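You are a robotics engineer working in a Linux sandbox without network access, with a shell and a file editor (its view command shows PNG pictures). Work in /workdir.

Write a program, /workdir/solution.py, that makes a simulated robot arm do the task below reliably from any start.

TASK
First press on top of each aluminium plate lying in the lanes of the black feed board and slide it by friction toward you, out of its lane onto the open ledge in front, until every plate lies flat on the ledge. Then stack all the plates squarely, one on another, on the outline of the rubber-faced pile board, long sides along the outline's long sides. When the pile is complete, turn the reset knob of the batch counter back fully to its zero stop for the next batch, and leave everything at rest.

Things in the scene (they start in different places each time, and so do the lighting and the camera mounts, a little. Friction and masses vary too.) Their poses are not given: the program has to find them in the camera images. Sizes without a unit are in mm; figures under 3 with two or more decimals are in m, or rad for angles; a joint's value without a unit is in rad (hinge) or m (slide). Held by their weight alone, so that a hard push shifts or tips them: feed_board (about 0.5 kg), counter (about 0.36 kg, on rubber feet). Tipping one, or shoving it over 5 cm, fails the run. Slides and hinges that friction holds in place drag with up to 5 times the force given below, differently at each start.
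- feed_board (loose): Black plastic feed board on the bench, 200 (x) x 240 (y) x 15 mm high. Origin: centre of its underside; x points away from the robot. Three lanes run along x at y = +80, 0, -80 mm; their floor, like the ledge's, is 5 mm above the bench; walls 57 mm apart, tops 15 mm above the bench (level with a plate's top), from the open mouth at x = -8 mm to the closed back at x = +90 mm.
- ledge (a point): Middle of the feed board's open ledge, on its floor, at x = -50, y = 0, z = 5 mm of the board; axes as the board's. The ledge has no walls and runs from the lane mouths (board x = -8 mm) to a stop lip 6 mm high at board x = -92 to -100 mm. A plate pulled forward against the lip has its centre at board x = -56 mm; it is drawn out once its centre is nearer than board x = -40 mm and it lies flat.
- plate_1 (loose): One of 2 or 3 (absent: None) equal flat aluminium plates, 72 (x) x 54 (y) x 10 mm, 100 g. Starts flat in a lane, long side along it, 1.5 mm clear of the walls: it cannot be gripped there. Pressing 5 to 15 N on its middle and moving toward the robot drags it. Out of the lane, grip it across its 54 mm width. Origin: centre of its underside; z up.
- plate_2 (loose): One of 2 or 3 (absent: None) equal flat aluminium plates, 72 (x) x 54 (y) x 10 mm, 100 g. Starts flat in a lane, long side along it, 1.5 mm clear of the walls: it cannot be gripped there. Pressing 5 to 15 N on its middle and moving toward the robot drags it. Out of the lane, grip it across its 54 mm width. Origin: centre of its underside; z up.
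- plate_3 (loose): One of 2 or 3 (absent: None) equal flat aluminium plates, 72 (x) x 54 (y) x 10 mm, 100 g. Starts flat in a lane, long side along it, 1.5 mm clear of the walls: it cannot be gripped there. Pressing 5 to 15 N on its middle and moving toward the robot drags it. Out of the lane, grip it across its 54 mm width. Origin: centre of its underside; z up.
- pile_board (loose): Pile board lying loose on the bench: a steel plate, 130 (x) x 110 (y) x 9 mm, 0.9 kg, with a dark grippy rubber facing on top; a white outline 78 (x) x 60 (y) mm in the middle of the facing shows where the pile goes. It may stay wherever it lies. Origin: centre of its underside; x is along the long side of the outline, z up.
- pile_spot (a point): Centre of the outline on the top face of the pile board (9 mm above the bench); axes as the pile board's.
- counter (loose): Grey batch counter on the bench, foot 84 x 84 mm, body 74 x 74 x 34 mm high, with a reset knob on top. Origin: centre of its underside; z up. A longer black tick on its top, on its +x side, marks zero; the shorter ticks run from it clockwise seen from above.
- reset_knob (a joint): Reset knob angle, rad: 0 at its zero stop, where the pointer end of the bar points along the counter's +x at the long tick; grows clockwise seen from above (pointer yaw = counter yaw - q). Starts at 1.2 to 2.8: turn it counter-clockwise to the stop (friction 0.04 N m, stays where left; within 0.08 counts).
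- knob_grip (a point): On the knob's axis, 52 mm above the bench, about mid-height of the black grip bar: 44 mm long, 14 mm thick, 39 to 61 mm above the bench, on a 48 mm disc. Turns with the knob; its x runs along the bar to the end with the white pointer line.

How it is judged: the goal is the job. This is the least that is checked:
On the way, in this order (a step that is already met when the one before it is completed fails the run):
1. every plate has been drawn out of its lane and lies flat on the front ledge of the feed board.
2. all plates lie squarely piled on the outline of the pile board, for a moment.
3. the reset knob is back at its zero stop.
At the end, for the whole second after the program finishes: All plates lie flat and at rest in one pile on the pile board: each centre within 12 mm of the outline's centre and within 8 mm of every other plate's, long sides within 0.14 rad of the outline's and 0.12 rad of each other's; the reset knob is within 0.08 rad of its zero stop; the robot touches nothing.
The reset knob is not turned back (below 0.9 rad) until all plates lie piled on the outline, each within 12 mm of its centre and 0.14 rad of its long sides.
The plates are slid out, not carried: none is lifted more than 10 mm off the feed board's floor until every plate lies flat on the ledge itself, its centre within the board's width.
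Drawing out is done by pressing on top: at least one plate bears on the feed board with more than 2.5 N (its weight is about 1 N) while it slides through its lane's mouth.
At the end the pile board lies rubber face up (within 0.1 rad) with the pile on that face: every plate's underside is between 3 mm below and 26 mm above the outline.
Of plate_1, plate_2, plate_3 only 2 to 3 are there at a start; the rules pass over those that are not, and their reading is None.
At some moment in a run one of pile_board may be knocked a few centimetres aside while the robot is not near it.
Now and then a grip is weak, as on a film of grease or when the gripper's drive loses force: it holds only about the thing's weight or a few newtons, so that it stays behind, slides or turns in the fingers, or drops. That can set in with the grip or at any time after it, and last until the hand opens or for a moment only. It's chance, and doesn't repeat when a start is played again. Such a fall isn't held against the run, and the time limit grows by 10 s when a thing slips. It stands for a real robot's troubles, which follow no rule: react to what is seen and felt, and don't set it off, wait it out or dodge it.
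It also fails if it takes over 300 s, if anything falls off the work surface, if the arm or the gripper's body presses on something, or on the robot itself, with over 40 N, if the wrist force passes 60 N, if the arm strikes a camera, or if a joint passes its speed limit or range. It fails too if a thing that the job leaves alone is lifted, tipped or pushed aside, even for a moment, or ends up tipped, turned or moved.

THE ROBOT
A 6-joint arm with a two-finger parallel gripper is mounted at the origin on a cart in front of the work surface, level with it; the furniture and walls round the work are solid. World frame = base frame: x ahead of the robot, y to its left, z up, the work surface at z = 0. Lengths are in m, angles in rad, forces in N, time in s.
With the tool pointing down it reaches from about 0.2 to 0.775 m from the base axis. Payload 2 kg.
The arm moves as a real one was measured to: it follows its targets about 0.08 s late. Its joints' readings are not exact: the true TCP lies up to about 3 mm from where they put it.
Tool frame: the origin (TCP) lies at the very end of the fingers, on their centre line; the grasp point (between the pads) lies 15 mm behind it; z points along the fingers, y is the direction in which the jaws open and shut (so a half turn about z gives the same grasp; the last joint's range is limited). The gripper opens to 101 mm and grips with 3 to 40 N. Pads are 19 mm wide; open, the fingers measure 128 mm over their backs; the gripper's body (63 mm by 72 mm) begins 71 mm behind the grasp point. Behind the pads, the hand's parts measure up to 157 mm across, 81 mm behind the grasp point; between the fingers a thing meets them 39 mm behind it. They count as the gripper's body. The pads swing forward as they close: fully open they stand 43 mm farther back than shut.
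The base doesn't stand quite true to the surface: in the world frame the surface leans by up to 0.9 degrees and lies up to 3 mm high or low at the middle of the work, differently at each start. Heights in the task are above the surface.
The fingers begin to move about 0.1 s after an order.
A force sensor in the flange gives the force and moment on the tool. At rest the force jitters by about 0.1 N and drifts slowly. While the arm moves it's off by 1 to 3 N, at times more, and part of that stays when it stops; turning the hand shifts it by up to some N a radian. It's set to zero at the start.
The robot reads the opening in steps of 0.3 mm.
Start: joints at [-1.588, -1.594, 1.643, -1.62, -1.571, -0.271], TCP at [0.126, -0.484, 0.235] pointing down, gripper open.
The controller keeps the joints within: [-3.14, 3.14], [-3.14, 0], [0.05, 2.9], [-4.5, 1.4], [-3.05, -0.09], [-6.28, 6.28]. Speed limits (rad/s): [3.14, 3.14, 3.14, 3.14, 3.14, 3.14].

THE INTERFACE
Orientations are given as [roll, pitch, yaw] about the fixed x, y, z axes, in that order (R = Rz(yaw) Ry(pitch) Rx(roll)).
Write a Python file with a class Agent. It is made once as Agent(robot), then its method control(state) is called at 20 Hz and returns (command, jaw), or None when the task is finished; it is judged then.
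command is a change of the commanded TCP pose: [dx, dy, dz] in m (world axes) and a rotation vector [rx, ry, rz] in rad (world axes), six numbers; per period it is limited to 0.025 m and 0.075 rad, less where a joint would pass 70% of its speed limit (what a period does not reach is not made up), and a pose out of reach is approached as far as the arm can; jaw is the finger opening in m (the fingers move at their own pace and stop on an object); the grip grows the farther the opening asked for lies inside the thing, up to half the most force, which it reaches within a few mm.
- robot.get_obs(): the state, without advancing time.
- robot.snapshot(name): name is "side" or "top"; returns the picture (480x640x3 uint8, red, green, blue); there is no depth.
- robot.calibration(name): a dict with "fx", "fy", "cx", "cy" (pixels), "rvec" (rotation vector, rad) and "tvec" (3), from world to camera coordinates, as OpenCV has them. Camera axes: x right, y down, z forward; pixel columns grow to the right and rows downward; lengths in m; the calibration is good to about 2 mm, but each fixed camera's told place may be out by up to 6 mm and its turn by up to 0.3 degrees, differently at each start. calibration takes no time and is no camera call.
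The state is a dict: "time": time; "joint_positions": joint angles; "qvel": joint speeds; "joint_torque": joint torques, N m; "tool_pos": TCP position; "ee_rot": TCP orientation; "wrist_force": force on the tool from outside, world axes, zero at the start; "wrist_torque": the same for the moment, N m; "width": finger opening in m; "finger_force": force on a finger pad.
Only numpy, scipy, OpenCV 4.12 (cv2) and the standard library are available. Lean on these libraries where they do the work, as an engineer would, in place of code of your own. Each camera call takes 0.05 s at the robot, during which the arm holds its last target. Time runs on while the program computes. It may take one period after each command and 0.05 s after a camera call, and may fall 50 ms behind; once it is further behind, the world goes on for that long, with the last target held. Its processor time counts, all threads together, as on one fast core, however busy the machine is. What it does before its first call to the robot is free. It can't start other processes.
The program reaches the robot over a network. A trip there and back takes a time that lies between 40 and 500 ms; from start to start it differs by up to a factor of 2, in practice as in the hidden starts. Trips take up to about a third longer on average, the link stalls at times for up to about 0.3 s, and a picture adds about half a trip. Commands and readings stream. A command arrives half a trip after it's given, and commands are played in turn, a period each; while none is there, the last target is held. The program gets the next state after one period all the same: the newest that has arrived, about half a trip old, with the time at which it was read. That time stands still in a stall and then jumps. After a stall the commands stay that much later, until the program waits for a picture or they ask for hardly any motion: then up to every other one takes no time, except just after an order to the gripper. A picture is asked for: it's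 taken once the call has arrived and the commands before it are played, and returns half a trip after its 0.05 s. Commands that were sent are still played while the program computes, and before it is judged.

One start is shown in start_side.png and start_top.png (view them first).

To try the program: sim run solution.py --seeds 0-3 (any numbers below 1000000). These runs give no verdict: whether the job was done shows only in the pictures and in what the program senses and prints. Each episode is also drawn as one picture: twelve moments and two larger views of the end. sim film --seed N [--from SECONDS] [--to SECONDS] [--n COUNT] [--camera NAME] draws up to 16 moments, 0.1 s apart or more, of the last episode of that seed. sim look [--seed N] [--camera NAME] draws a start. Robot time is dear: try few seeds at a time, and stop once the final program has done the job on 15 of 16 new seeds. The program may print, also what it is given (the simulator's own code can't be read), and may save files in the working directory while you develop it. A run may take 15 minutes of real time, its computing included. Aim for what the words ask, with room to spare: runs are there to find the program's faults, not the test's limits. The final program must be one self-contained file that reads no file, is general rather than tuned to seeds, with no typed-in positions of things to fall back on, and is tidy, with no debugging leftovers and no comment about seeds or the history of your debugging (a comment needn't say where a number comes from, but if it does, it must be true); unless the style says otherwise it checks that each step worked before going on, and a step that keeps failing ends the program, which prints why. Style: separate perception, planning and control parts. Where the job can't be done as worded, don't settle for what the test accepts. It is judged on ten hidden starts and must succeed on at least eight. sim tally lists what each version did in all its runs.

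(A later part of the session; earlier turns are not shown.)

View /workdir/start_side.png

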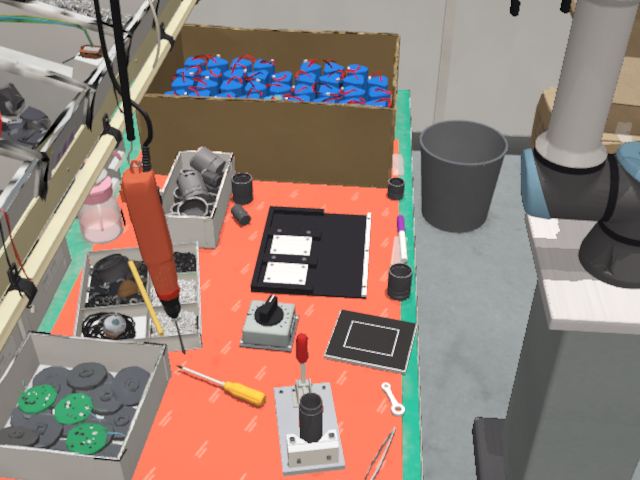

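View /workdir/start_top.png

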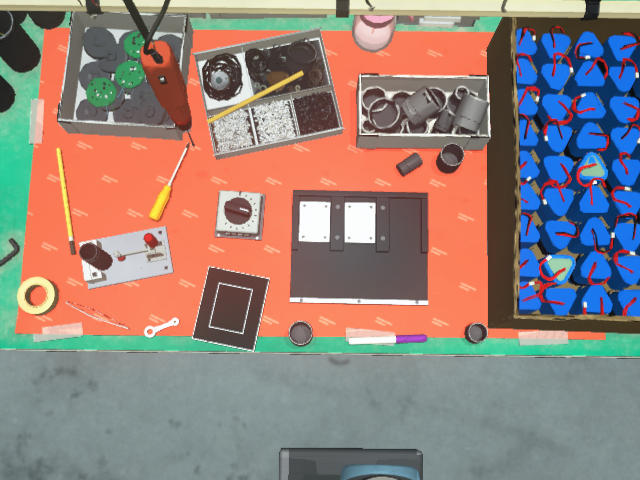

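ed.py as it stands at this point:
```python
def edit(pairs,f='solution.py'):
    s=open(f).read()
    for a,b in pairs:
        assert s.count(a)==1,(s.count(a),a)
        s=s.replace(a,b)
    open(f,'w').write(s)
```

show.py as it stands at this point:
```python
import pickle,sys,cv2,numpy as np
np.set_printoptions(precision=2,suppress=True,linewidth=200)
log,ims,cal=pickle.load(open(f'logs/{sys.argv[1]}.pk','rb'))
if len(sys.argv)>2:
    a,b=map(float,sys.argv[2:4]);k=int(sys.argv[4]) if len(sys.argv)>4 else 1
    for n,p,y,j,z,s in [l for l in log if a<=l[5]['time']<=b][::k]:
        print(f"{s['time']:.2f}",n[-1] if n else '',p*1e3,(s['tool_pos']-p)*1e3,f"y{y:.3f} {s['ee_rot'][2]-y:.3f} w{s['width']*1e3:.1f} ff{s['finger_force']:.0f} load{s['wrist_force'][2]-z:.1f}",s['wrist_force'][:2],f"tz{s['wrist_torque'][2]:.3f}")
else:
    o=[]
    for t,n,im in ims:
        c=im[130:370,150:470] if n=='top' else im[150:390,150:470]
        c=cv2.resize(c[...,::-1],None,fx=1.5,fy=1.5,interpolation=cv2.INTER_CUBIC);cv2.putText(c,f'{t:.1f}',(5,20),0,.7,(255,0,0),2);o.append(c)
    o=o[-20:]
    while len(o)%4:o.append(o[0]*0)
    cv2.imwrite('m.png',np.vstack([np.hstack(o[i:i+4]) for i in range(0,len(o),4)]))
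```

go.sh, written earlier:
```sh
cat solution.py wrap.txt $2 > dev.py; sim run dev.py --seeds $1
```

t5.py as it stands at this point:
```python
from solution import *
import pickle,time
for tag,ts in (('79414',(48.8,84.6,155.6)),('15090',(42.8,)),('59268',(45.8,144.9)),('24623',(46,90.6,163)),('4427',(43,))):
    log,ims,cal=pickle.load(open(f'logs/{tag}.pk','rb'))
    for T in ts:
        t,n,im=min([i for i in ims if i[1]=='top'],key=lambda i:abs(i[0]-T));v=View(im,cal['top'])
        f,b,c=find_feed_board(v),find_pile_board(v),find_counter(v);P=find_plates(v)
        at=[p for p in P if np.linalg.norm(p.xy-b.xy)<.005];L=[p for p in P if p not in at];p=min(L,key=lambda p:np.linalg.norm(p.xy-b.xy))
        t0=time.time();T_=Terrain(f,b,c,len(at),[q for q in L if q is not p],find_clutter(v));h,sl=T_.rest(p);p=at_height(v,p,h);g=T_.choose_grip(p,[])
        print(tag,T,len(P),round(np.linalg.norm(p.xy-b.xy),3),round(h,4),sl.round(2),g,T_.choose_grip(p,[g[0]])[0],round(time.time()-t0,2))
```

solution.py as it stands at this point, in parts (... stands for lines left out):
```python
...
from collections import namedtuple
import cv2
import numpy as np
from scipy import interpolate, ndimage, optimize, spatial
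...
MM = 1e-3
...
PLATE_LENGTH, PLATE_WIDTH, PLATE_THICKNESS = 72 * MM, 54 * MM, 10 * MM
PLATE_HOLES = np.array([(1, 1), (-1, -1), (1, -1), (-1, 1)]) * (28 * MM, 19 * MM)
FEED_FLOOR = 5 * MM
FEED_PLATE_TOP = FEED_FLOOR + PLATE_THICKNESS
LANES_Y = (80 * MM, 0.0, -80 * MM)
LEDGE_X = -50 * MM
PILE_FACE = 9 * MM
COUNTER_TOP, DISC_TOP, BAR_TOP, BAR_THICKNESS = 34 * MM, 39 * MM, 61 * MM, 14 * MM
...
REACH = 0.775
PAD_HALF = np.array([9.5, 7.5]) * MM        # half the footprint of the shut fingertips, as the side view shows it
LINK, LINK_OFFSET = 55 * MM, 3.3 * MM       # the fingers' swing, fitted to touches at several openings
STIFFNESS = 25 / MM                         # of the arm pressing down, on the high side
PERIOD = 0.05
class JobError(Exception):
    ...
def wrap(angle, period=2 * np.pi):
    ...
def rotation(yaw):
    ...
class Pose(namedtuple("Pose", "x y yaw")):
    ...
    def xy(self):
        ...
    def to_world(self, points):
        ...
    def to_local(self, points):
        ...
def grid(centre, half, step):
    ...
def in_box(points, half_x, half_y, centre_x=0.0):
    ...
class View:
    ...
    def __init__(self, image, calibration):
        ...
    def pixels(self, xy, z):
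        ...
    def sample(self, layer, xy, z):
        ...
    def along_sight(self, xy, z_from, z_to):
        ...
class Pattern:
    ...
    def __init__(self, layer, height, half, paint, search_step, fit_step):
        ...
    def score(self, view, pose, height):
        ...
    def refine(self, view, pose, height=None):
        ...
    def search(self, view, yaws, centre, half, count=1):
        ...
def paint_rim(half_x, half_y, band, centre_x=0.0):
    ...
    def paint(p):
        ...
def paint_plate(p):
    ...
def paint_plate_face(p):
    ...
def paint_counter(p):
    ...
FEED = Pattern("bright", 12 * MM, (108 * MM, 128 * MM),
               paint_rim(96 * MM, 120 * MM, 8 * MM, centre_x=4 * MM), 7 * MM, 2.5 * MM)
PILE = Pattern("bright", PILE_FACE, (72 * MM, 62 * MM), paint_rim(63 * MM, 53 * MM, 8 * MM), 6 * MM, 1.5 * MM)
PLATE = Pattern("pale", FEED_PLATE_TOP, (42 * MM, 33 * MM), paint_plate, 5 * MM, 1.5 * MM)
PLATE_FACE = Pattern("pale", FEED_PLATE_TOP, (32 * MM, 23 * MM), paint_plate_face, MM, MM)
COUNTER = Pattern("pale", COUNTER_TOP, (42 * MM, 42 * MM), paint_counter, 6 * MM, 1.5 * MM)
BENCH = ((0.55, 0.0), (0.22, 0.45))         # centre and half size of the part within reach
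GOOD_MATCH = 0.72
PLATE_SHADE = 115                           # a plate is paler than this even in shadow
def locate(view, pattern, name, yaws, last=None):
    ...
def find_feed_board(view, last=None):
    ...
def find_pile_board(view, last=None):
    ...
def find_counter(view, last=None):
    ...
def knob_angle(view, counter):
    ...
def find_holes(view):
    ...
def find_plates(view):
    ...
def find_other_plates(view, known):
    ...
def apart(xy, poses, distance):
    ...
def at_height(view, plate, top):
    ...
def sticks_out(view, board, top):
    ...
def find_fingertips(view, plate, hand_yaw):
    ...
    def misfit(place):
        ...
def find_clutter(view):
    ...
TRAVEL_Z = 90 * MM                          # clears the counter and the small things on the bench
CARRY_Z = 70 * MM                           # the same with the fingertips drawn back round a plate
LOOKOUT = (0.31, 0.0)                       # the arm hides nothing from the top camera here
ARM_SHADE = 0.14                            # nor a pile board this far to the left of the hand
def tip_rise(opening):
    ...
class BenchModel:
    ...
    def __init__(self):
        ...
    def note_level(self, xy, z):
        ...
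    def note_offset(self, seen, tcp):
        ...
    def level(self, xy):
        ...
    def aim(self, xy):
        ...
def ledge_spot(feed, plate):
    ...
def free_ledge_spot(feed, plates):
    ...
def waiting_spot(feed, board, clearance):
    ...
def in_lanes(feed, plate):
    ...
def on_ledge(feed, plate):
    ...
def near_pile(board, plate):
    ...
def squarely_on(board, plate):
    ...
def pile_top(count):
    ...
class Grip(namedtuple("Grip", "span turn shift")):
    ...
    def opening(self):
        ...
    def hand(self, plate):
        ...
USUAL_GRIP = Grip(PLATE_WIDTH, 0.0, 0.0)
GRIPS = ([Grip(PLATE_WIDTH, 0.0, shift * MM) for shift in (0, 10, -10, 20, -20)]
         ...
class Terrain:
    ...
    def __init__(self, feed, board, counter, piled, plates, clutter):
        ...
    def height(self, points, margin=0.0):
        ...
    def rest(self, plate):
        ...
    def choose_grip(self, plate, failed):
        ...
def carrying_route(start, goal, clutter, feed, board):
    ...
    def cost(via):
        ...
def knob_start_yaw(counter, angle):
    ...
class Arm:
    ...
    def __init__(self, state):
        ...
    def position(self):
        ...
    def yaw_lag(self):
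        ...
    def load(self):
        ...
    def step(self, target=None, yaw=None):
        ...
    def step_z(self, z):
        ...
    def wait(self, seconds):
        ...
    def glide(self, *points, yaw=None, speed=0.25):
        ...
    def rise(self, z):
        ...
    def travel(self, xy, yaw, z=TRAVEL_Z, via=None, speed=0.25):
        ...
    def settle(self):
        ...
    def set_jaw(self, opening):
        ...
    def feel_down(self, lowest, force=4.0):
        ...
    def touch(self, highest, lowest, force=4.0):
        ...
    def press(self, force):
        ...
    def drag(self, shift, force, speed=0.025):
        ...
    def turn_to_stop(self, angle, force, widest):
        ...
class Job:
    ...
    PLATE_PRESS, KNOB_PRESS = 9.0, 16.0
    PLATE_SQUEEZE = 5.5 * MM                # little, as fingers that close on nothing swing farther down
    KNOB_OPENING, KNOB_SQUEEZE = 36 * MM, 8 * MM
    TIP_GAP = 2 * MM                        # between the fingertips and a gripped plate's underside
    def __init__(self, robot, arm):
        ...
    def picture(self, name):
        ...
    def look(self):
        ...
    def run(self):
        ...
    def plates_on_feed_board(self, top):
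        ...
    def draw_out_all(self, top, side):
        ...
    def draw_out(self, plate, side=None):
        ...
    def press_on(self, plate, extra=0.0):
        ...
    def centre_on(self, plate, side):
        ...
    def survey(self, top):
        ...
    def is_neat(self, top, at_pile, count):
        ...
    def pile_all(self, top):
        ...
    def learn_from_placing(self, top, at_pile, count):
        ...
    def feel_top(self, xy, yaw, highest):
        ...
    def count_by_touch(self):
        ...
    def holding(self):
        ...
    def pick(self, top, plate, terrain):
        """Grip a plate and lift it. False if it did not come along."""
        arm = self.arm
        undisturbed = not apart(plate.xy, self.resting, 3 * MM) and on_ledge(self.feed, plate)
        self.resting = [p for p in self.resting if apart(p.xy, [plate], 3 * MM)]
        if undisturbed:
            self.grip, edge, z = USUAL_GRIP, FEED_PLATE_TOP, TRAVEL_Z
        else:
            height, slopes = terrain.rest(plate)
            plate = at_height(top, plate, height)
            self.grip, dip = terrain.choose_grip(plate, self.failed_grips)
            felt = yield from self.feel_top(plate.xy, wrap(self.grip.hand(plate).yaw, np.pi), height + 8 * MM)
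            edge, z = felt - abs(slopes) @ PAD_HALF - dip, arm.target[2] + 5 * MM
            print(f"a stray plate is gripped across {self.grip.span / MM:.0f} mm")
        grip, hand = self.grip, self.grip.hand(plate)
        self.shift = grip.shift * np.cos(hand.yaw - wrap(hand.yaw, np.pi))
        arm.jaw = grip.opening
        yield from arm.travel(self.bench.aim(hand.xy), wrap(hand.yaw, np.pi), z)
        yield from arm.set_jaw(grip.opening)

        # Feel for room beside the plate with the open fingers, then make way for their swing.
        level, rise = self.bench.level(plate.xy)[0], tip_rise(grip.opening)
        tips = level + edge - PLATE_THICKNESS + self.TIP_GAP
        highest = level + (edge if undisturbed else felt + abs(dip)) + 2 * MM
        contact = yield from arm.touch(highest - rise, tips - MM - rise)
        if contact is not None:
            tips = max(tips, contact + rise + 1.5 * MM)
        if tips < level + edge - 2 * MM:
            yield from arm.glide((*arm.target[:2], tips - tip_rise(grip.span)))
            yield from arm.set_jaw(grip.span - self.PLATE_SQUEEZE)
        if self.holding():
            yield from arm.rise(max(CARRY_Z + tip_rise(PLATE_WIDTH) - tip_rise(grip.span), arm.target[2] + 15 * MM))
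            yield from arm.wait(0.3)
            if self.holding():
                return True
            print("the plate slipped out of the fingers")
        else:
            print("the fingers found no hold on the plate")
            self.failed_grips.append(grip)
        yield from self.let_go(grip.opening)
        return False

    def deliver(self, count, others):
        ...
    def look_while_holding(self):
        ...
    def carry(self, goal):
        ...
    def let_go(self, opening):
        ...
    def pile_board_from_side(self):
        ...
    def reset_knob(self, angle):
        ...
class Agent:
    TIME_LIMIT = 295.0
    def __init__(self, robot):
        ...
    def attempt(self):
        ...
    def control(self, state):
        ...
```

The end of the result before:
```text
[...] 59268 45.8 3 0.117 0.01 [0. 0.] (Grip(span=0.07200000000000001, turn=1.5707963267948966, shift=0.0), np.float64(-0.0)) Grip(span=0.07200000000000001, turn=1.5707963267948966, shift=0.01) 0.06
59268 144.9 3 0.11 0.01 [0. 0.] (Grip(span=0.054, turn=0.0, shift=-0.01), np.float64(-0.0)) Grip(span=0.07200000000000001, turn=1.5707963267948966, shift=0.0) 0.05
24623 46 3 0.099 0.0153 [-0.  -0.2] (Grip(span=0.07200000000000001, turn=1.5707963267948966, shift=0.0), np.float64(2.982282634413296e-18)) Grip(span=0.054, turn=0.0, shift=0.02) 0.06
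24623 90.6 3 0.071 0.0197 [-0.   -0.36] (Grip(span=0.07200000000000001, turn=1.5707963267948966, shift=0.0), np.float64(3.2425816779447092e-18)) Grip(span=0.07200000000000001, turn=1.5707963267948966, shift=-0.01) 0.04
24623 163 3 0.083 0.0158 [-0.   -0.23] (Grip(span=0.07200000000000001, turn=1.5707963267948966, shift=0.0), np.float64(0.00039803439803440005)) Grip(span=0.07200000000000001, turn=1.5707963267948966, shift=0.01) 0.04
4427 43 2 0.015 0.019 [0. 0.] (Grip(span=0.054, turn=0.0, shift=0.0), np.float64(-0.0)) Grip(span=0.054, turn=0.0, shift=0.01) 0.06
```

```bash
cd /workdir; python3 - <<'E'
from ed import edit
edit([
('''            self.grip, edge, z = USUAL_GRIP, FEED_PLATE_TOP, TRAVEL_Z
''','''            self.grip, z = USUAL_GRIP, TRAVEL_Z
            low_edge = high_edge = FEED_PLATE_TOP
'''),
('''            edge, z = felt - abs(slopes) @ PAD_HALF - dip, arm.target[2] + 5 * MM
''','''            low_edge, high_edge = felt - abs(slopes) @ PAD_HALF - dip, felt + dip
            z = arm.target[2] + 5 * MM
'''),
('''        tips = level + edge - PLATE_THICKNESS + self.TIP_GAP
        highest = level + (edge if undisturbed else felt + abs(dip)) + 2 * MM
        contact = yield from arm.touch(highest - rise,''','''        tips = level + low_edge - PLATE_THICKNESS + self.TIP_GAP
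        contact = yield from arm.touch(level + high_edge + 2 * MM - rise,'''),
('tips < level + edge - 2','tips < level + low_edge - 2'),
])
E
time sh go.sh 7-10 drop.txt
```

```text
seed 7: ran (203.67 s, 3.98 s of it while the program computed)
  peaks (forces smoothed over 0.04 s; joint_speed as a share of its limit): {'wrist_N': 18.37, 'joint_speed': 0.52}
  printed:
    [9.4] fingertips off the plate's middle by [4.6 3.5]
    [12.4] fingertips off the plate's middle by [-0.1  0.4]
    [21.0] fingertips off the plate's middle by [0.3 0.2]
    [29.7] fingertips off the plate's middle by [0.2 0.1]
    [36.3] plates on the feed board at [[-48.9, -0.2], [-48.7, -80.6], [-48.8, 80.0]]
    [36.3] pile of 0: []
    [46.0] pile of 0: []
    [46.0] INJECT drop 0.11
    [47.4] the plate was lost on the way
    [49.2] pile of 0: []
    [56.1] a stray plate is gripped across 54 mm
    [64.0] pile of 0: []
    [71.7] pile of 1: [(0.5, -1.5, 0.009)]
    [80.5] pile of 1: [(0.5, -1.5, 0.009)]
    [82.0] INJECT drop 0.085
    [82.5] the plate was lost on the way
    [84.3] pile of 1: [(0.3, -2.2, 0.006)]
    [91.4] a stray plate is gripped across 72 mm
    [100.1] pile of 1: [(0.3, -1.7, 0.004)]
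    [106.5] pile of 2: [(-0.7, 0.9, 0.008)]
    [115.4] pile of 2: [(-0.7, 0.8, 0.008)]
    [117.3] INJECT drop 0.05
    [117.8] the plate was lost on the way
    [119.6] pile of 2: [(1.1, 21.7, -0.133)]
    [126.6] a stray plate is gripped across 72 mm
    [134.9] pile of 2: [(1.1, 22.5, -0.134)]
    [141.1] pile of 2: [(1.0, 22.5, -0.134)]
    [149.2] a stray plate is gripped across 54 mm
    [158.2] pile of 1: [(-0.1, -1.8, 0.008)]
    [166.1] pile of 2: [(0.8, -0.2, 0.003)]
    [175.5] pile of 2: [(0.8, -0.2, 0.003)]
    [183.4] pile of 3: [(0.2, -0.1, 0.014)]
    [183.4] knob seen at 2.654
    [199.0] the knob's stop was felt
    [201.3] pile of 3: [(0.2, -0.0, 0.015)]
    [201.3] knob seen at 0.011
    [201.3] done
    [202.2] log 79414 offsets [[-4.1, -3.6], [-4.1, -4.0], [-4.0, -4.0], [-3.9, -4.0], [-3.7, -2.6], [-3.7, -2.5], [-3.7, -2.6]] levels [1.5, 1.4, 0.4, 2.5, 1.4, 3.5, 2.4]
seed 8: ran (115.32 s, 2.62 s of it while the program computed)
  peaks (forces smoothed over 0.04 s; joint_speed as a share of its limit): {'wrist_N': 16.56, 'joint_speed': 0.56}
  printed:
    [9.2] fingertips off the plate's middle by [ 1.  -0.5]
    [18.4] fingertips off the plate's middle by [-0.2  1.1]
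    [24.8] plates on the feed board at [[-48.6, -80.5], [-48.9, -0.4]]
    [24.8] pile of 0: []
    [33.4] pile of 0: []
    [34.6] INJECT drop 0.11
    [35.3] the plate was lost on the way
    [36.9] pile of 0: []
    [44.9] a stray plate is gripped across 72 mm
    [53.0] pile of 0: []
    [62.1] pile of 1: [(-0.6, 0.1, 0.003)]
    [70.4] pile of 1: [(-0.6, 0.1, 0.003)]
    [72.1] INJECT drop 0.085
    [72.7] the plate was lost on the way
    [74.4] pile of 2: [(8.1, -63.7, 0.203), (-2.1, -1.9, 0.011)]
    [82.4] a stray plate is gripped across 72 mm
    [90.7] pile of 1: [(-0.8, -0.2, 0.01)]
    [97.4] pile of 2: [(-0.2, 2.6, 0.002)]
    [97.4] knob seen at 1.830
    [110.5] the knob's stop was felt
    [113.1] pile of 2: [(-0.2, 2.6, 0.001)]
    [113.1] knob seen at -0.005
    [113.1] done
    [113.9] log 15090 offsets [[-0.7, 0.4], [-0.1, -0.8]] levels [1.0, 1.0, 0.9, 0.9]
seed 9: ran (83.61 s, 2.38 s of it while the program computed)
  peaks (forces smoothed over 0.04 s; joint_speed as a share of its limit): {'wrist_N': 18.89, 'joint_speed': 0.55}
  printed:
    [8.7] fingertips off the plate's middle by [7.5 3.9]
    [11.0] fingertips off the plate's middle by [ 0.1 -0.3]
    [19.4] fingertips off the plate's middle by [0.6 0.6]
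    [28.0] fingertips off the plate's middle by [0.3 0.3]
    [34.7] plates on the feed board at [[-48.8, 79.9], [-48.5, -80.5], [-48.8, -0.3]]
    [34.7] pile of 0: []
    [43.3] pile of 0: []
    [44.0] INJECT drop 0.11
    [44.9] the plate was lost on the way
    [46.4] pile of 0: []
    [53.5] a stray plate is gripped across 72 mm
    [61.3] pile of 0: []
    [69.8] pile of 1: [(0.2, 0.2, -0.003)]
    [77.8] pile of 1: [(0.2, 0.2, -0.003)]
    [79.2] INJECT drop 0.06
    [79.9] the plate was lost on the way
    [81.4] giving up: the pile board is not to be seen
    [82.2] log 59268 offsets [[-7.1, -4.1], [-7.2, -3.8], [-7.2, -4.6], [-7.1, -4.8]] levels [0.9, 1.0, 1.4, 0.5, 1.0, 0.1, 0.6]
seed 10: ran (241.33 s, 4.17 s of it while the program computed)
  peaks (forces smoothed over 0.04 s; joint_speed as a share of its limit): {'wrist_N': 16.62, 'joint_speed': 0.54}
  printed:
    [9.4] fingertips off the plate's middle by [1.7 3.8]
    [18.0] fingertips off the plate's middle by [0.8 0.5]
    [26.3] fingertips off the plate's middle by [0.7 0.3]
    [33.2] plates on the feed board at [[-48.7, -80.3], [-48.5, -0.3], [-48.6, 80.1]]
    [33.2] pile of 0: []
    [41.7] pile of 0: []
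    [42.7] INJECT drop 0.13
    [43.5] the plate was lost on the way
    [45.5] pile of 0: []
    [52.3] a stray plate is gripped across 54 mm
    [60.3] pile of 0: []
    [69.2] pile of 1: [(0.3, -0.5, 0.003)]
    [77.2] pile of 1: [(0.3, -0.5, 0.003)]
    [78.9] INJECT drop 0.085
    [105.6] the plate was not set down as it should be
    [108.3] pile of 1: [(-0.0, -0.8, 0.015)]
    [115.4] a stray plate is gripped across 72 mm
    [126.7] pile of 1: [(0.0, -0.5, 0.01)]
    [134.9] pile of 2: [(-1.0, 2.7, 0.006)]
    [143.0] pile of 2: [(-1.0, 2.7, 0.006)]
    [145.2] INJECT drop 0.05
    [145.8] the plate was lost on the way
    [147.9] pile of 3: [(-2.3, 6.3, -0.072)]
    [159.4] a stray plate is gripped across 54 mm
    [168.0] pile of 2: [(-2.5, -1.8, 0.013)]
    [173.6] pile of 1: [(0.0, -0.6, 0.014)]
    [181.0] a stray plate is gripped across 72 mm
    [192.2] pile of 1: [(0.0, -0.3, 0.012)]
    [201.0] pile of 2: [(-0.9, 2.3, 0.006)]
    [207.4] a stray plate is gripped across 54 mm
    [214.6] pile of 2: [(-0.9, 2.3, 0.006)]
    [224.3] pile of 3: [(0.6, -0.1, 0.001)]
    [224.3] knob seen at 2.157
    [236.9] the knob's stop was felt
    [239.1] pile of 3: [(0.7, -0.1, -0.0)]
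    [239.1] knob seen at 0.017
    [239.1] done
    [239.8] log 24623 offsets [[-1.4, -4.0], [-1.8, -4.6], [-2.0, -4.8], [-1.9, -4.1], [-1.9, -4.0]] levels [1.3, 1.8, 1.7, 2.1, 2.1, 2.5]
seed 7 drawn, picture: /workdir/pics/film_40_7.png
seed 8 drawn, picture: /workdir/pics/film_40_8.png
seed 9 drawn, picture: /workdir/pics/film_40_9.png
seed 10 drawn, picture: /workdir/pics/film_40_10.png
4 run

real	12m8.125s
user	0m0.066s
sys	0m0.026s
```

```bash
cd /workdir; python3 - <<'E'
import pickle,cv2,numpy as np
o=[]
for tag,ts in (('79414',(119.6,141.1)),('59268',(77.8,81.4)),('24623',(108.3,147.9,168,173.6,192,201,239)),('15090',(113,))):
    log,ims,cal=pickle.load(open(f'logs/{tag}.pk','rb'))
    for T in ts:
        t,n,im=min([i for i in ims if i[1]=='top'],key=lambda i:abs(i[0]-T))
        c=cv2.resize(im[140:360,170:390,::-1],None,fx=2.2,fy=2.2,interpolation=cv2.INTER_CUBIC);cv2.putText(c,f'{tag} {t:.1f}',(5,20),0,.7,(255,0,0),2);o.append(c)
while len(o)%4:o.append(o[0]*0)
cv2.imwrite('m.png',np.vstack([np.hstack(o[i:i+4]) for i in range(0,len(o),4)]))
E
python3 show.py 24623 78.5 84 4;python3 show.py 24623 84 106 60; echo; python3 show.py 24623 167.9 174 6
```

View /workdir/m.png

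```text
78.52 glide [549.86 136.96  70.  ] [-15.82 -63.39  -0.05] y0.031 -0.051 w53.1 ff21 load-1.4 [ 0.42 -1.56] tz0.059
78.71 glide [568.51 182.92  70.  ] [-24.53 -65.6   -0.02] y0.069 -0.054 w53.1 ff21 load-0.3 [ 0.4  -2.94] tz0.066
78.91 glide [590.6  224.34  70.  ] [-30.52 -60.78   0.02] y0.104 -0.051 w53.1 ff21 load-1.8 [ 2.19 -0.  ] tz0.092
79.11 glide [611.98 257.7   70.  ] [-32.58 -53.54   0.01] y0.133 -0.046 w53.1 ff21 load-3.6 [ 0.05 -3.39] tz0.070
79.29 glide [627.96 279.91  70.  ] [-28.13 -40.78   0.04] y0.152 -0.036 w59.9 ff0 load-0.9 [ 1.12 -1.99] tz0.082
79.50 glide [634.14 288.    70.  ] [-14.06 -18.83  -0.01] y0.160 -0.017 w58.8 ff0 load-1.8 [ 0.55 -1.87] tz0.077
79.72 glide [634.14 288.    54.24] [-1.66 -2.06 15.76] y0.160 -0.002 w48.6 ff0 load-1.2 [ 1.82 -2.06] tz0.056
79.91 glide [634.14 288.    29.87] [ 0.18  0.09 35.07] y0.160 0.000 w48.6 ff0 load-0.8 [ 1.25 -2.23] tz0.068
80.11 settle [634.14 288.    25.22] [ 0.02  0.02 15.99] y0.160 0.000 w48.6 ff0 load-1.0 [ 1.44 -2.38] tz0.089
80.31 settle [634.14 288.    25.22] [-0.01 -0.16  0.49] y0.160 -0.000 w48.6 ff2 load3.9 [ 1.   -3.55] tz0.082
80.52 wait [634.14 288.    25.22] [ 0.31 -0.19  0.43] y0.160 -0.000 w48.6 ff2 load3.5 [ 0.93 -3.61] tz0.080
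80.71 feel_down [634.14 288.    24.76] [ 0.31 -0.2   0.9 ] y0.160 -0.000 w48.6 ff2 load-0.2 [ 0.99 -3.64] tz0.075
80.91 feel_down [634.14 288.    24.51] [ 0.4  -0.16  0.9 ] y0.160 -0.000 w48.6 ff3 load2.0 [ 1.22 -3.48] tz0.086
81.12 feel_down [634.14 288.    24.45] [ 0.43 -0.15  0.9 ] y0.160 -0.000 w48.6 ff3 load2.0 [ 0.95 -3.4 ] tz0.072
81.30 feel_down [634.14 288.    24.35] [ 0.48 -0.13  0.9 ] y0.160 -0.000 w48.6 ff3 load3.0 [ 1.24 -3.44] tz0.087
81.51 feel_down [634.14 288.    24.28] [ 0.52 -0.12  0.9 ] y0.160 -0.000 w48.6 ff4 load3.6 [ 1.16 -3.58] tz0.081
81.70 feel_down [634.14 288.    24.27] [ 0.53 -0.12  0.9 ] y0.160 -0.000 w48.6 ff4 load3.7 [ 1.07 -3.51] tz0.069
81.92 feel_down [634.14 288.    24.24] [ 0.54 -0.1   0.9 ] y0.160 -0.000 w48.6 ff4 load3.8 [ 1.13 -3.46] tz0.088
82.11 feel_down [634.14 288.    24.23] [ 0.55 -0.1   0.9 ] y0.160 -0.000 w48.6 ff4 load4.2 [ 0.84 -3.51] tz0.081
82.31 feel_down [634.14 288.    24.22] [ 0.56 -0.1   0.9 ] y0.160 -0.000 w48.6 ff4 load4.1 [ 0.82 -3.33] tz0.075
82.51 feel_down [634.14 288.    24.21] [ 0.55 -0.1   0.9 ] y0.160 -0.000 w48.6 ff4 load4.1 [ 1.01 -3.32] tz0.088
82.71 feel_down [634.14 288.    24.21] [ 0.55 -0.1   0.9 ] y0.160 -0.000 w48.6 ff4 load4.2 [ 0.9  -3.47] tz0.080
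82.91 feel_down [634.14 288.    24.21] [ 0.56 -0.1   0.9 ] y0.160 -0.000 w48.6 ff4 load4.2 [ 0.94 -3.37] tz0.085
83.10 feel_down [634.14 288.    24.21] [ 0.57 -0.1   0.9 ] y0.160 -0.000 w48.6 ff4 load4.3 [ 0.71 -3.32] tz0.065
83.31 feel_down [634.14 288.    24.21] [ 0.56 -0.1   0.9 ] y0.160 -0.000 w48.6 ff4 load4.1 [ 0.87 -3.34] tz0.071
83.52 feel_down [634.14 288.    24.21] [ 0.56 -0.1   0.9 ] y0.160 -0.000 w48.6 ff4 load4.1 [ 0.89 -3.69] tz0.076
83.71 feel_down [634.14 288.    24.21] [ 0.56 -0.1   0.9 ] y0.160 -0.000 w48.6 ff4 load4.1 [ 0.8 -3.6] tz0.080
83.91 feel_down [634.14 288.    24.2 ] [ 0.56 -0.1   0.9 ] y0.160 -0.000 w48.6 ff4 load4.2 [ 0.85 -3.52] tz0.075
84.02 feel_down [634.14 288.    24.21] [ 0.56 -0.1   0.9 ] y0.160 -0.000 w48.6 ff4 load3.9 [ 0.85 -3.45] tz0.084
87.01 feel_down [634.14 288.    24.21] [ 0.56 -0.1   0.9 ] y0.160 -0.000 w48.6 ff4 load4.3 [ 1.   -3.23] tz0.091
90.02 feel_down [634.14 288.    24.21] [ 0.56 -0.1   0.9 ] y0.160 -0.000 w48.6 ff4 load4.4 [ 0.87 -3.52] tz0.074
93.01 feel_down [634.14 288.    24.21] [ 0.56 -0.1   0.9 ] y0.160 -0.000 w48.6 ff4 load4.1 [ 0.88 -3.71] tz0.083
95.98 feel_down [634.14 288.    24.21] [ 0.56 -0.1   0.9 ] y0.160 -0.000 w48.6 ff4 load4.2 [ 0.94 -3.49] tz0.102
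99.01 feel_down [634.14 288.    24.21] [ 0.56 -0.1   0.9 ] y0.160 -0.000 w48.6 ff4 load3.8 [ 0.74 -3.53] tz0.077
102.01 feel_down [634.14 288.    24.21] [ 0.56 -0.1   0.9 ] y0.160 -0.000 w48.6 ff4 load4.1 [ 0.82 -3.84] tz0.088
105.01 feel_down [634.14 288.    24.21] [ 0.56 -0.1   0.9 ] y0.160 -0.000 w48.6 ff4 load4.0 [ 0.88 -3.54] tz0.085

167.92 glide [528.44  62.79  70.  ] [ 9.16 20.75 -0.03] y-0.087 0.015 w53.1 ff22 load-0.5 [ 0.93 -3.1 ] tz0.081
168.65 glide [528.44  62.79  46.13] [-0.06 -0.   23.66] y-0.087 -0.000 w53.1 ff22 load-0.5 [ 0.9  -2.34] tz0.069
168.94 glide [528.44  62.79   7.79] [ 0.08 -0.01 34.4 ] y-0.087 0.000 w53.1 ff22 load-0.9 [ 1.61 -1.66] tz0.079
169.23 settle [528.44  62.79   6.55] [-0.37  0.02  1.14] y-0.087 -0.000 w53.1 ff22 load-2.0 [ 0.72 -2.16] tz0.084
169.54 feel_down [528.44  62.79   5.95] [-0.12  0.01  0.52] y-0.087 -0.000 w53.1 ff22 load0.1 [ 0.91 -2.08] tz0.075
169.85 feel_down [528.44  62.79   4.97] [-0.12  0.01  0.75] y-0.087 0.000 w53.1 ff22 load-0.0 [ 0.97 -2.03] tz0.088
170.13 feel_down [528.44  62.79   4.01] [-0.1   0.01  0.9 ] y-0.087 -0.000 w53.1 ff22 load-0.2 [ 1.14 -2.58] tz0.079
170.43 feel_down [528.44  62.79   3.04] [-0.11  0.01  0.9 ] y-0.087 0.000 w53.1 ff22 load-0.0 [ 0.57 -2.25] tz0.071
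170.74 feel_down [528.44  62.79   2.03] [-0.11  0.01  0.9 ] y-0.087 -0.000 w53.1 ff22 load-0.1 [ 0.37 -2.55] tz0.079
171.05 feel_down [528.44  62.79   1.01] [-0.11  0.01  0.9 ] y-0.087 0.000 w53.1 ff22 load0.2 [ 0.27 -2.14] tz0.066
171.34 feel_down [528.44  62.79   0.17] [-0.01 -0.02  0.9 ] y-0.087 -0.000 w53.1 ff22 load4.2 [-0.2  -1.85] tz0.048
171.63 set_jaw [528.44  62.79   0.14] [ 0.49 -0.1   0.78] y-0.087 0.000 w53.1 ff23 load13.9 [-2.66 -1.83] tz0.060
171.95 glide [528.44  62.79  10.75] [ -0.04  -0.   -10.59] y-0.087 0.000 w63.0 ff0 load0.7 [ 0.37 -2.12] tz0.075
172.24 glide [528.44  62.79  63.8 ] [ -0.33   0.02 -51.65] y-0.087 -0.000 w63.0 ff0 load-0.1 [ 0.71 -2.59] tz0.073
172.53 glide [527.13  62.42  90.  ] [  1.43   0.36 -26.46] y-0.087 -0.001 w63.0 ff0 load1.2 [ 0.78 -2.35] tz0.075
172.84 glide [476.17  47.77  90.  ] [49.81 14.24  0.04] y-0.066 -0.020 w63.0 ff0 load0.4 [ 1.96 -1.83] tz0.061
173.14 glide [389.76  22.93  90.  ] [83.86 23.98  0.07] y-0.032 -0.033 w63.0 ff0 load-0.0 [ 1.82 -2.63] tz0.093
173.44 glide [321.08   3.18  90.  ] [66.39 18.9   0.27] y-0.004 -0.026 w63.0 ff0 load-0.0 [ 1.43 -2.62] tz0.092
```

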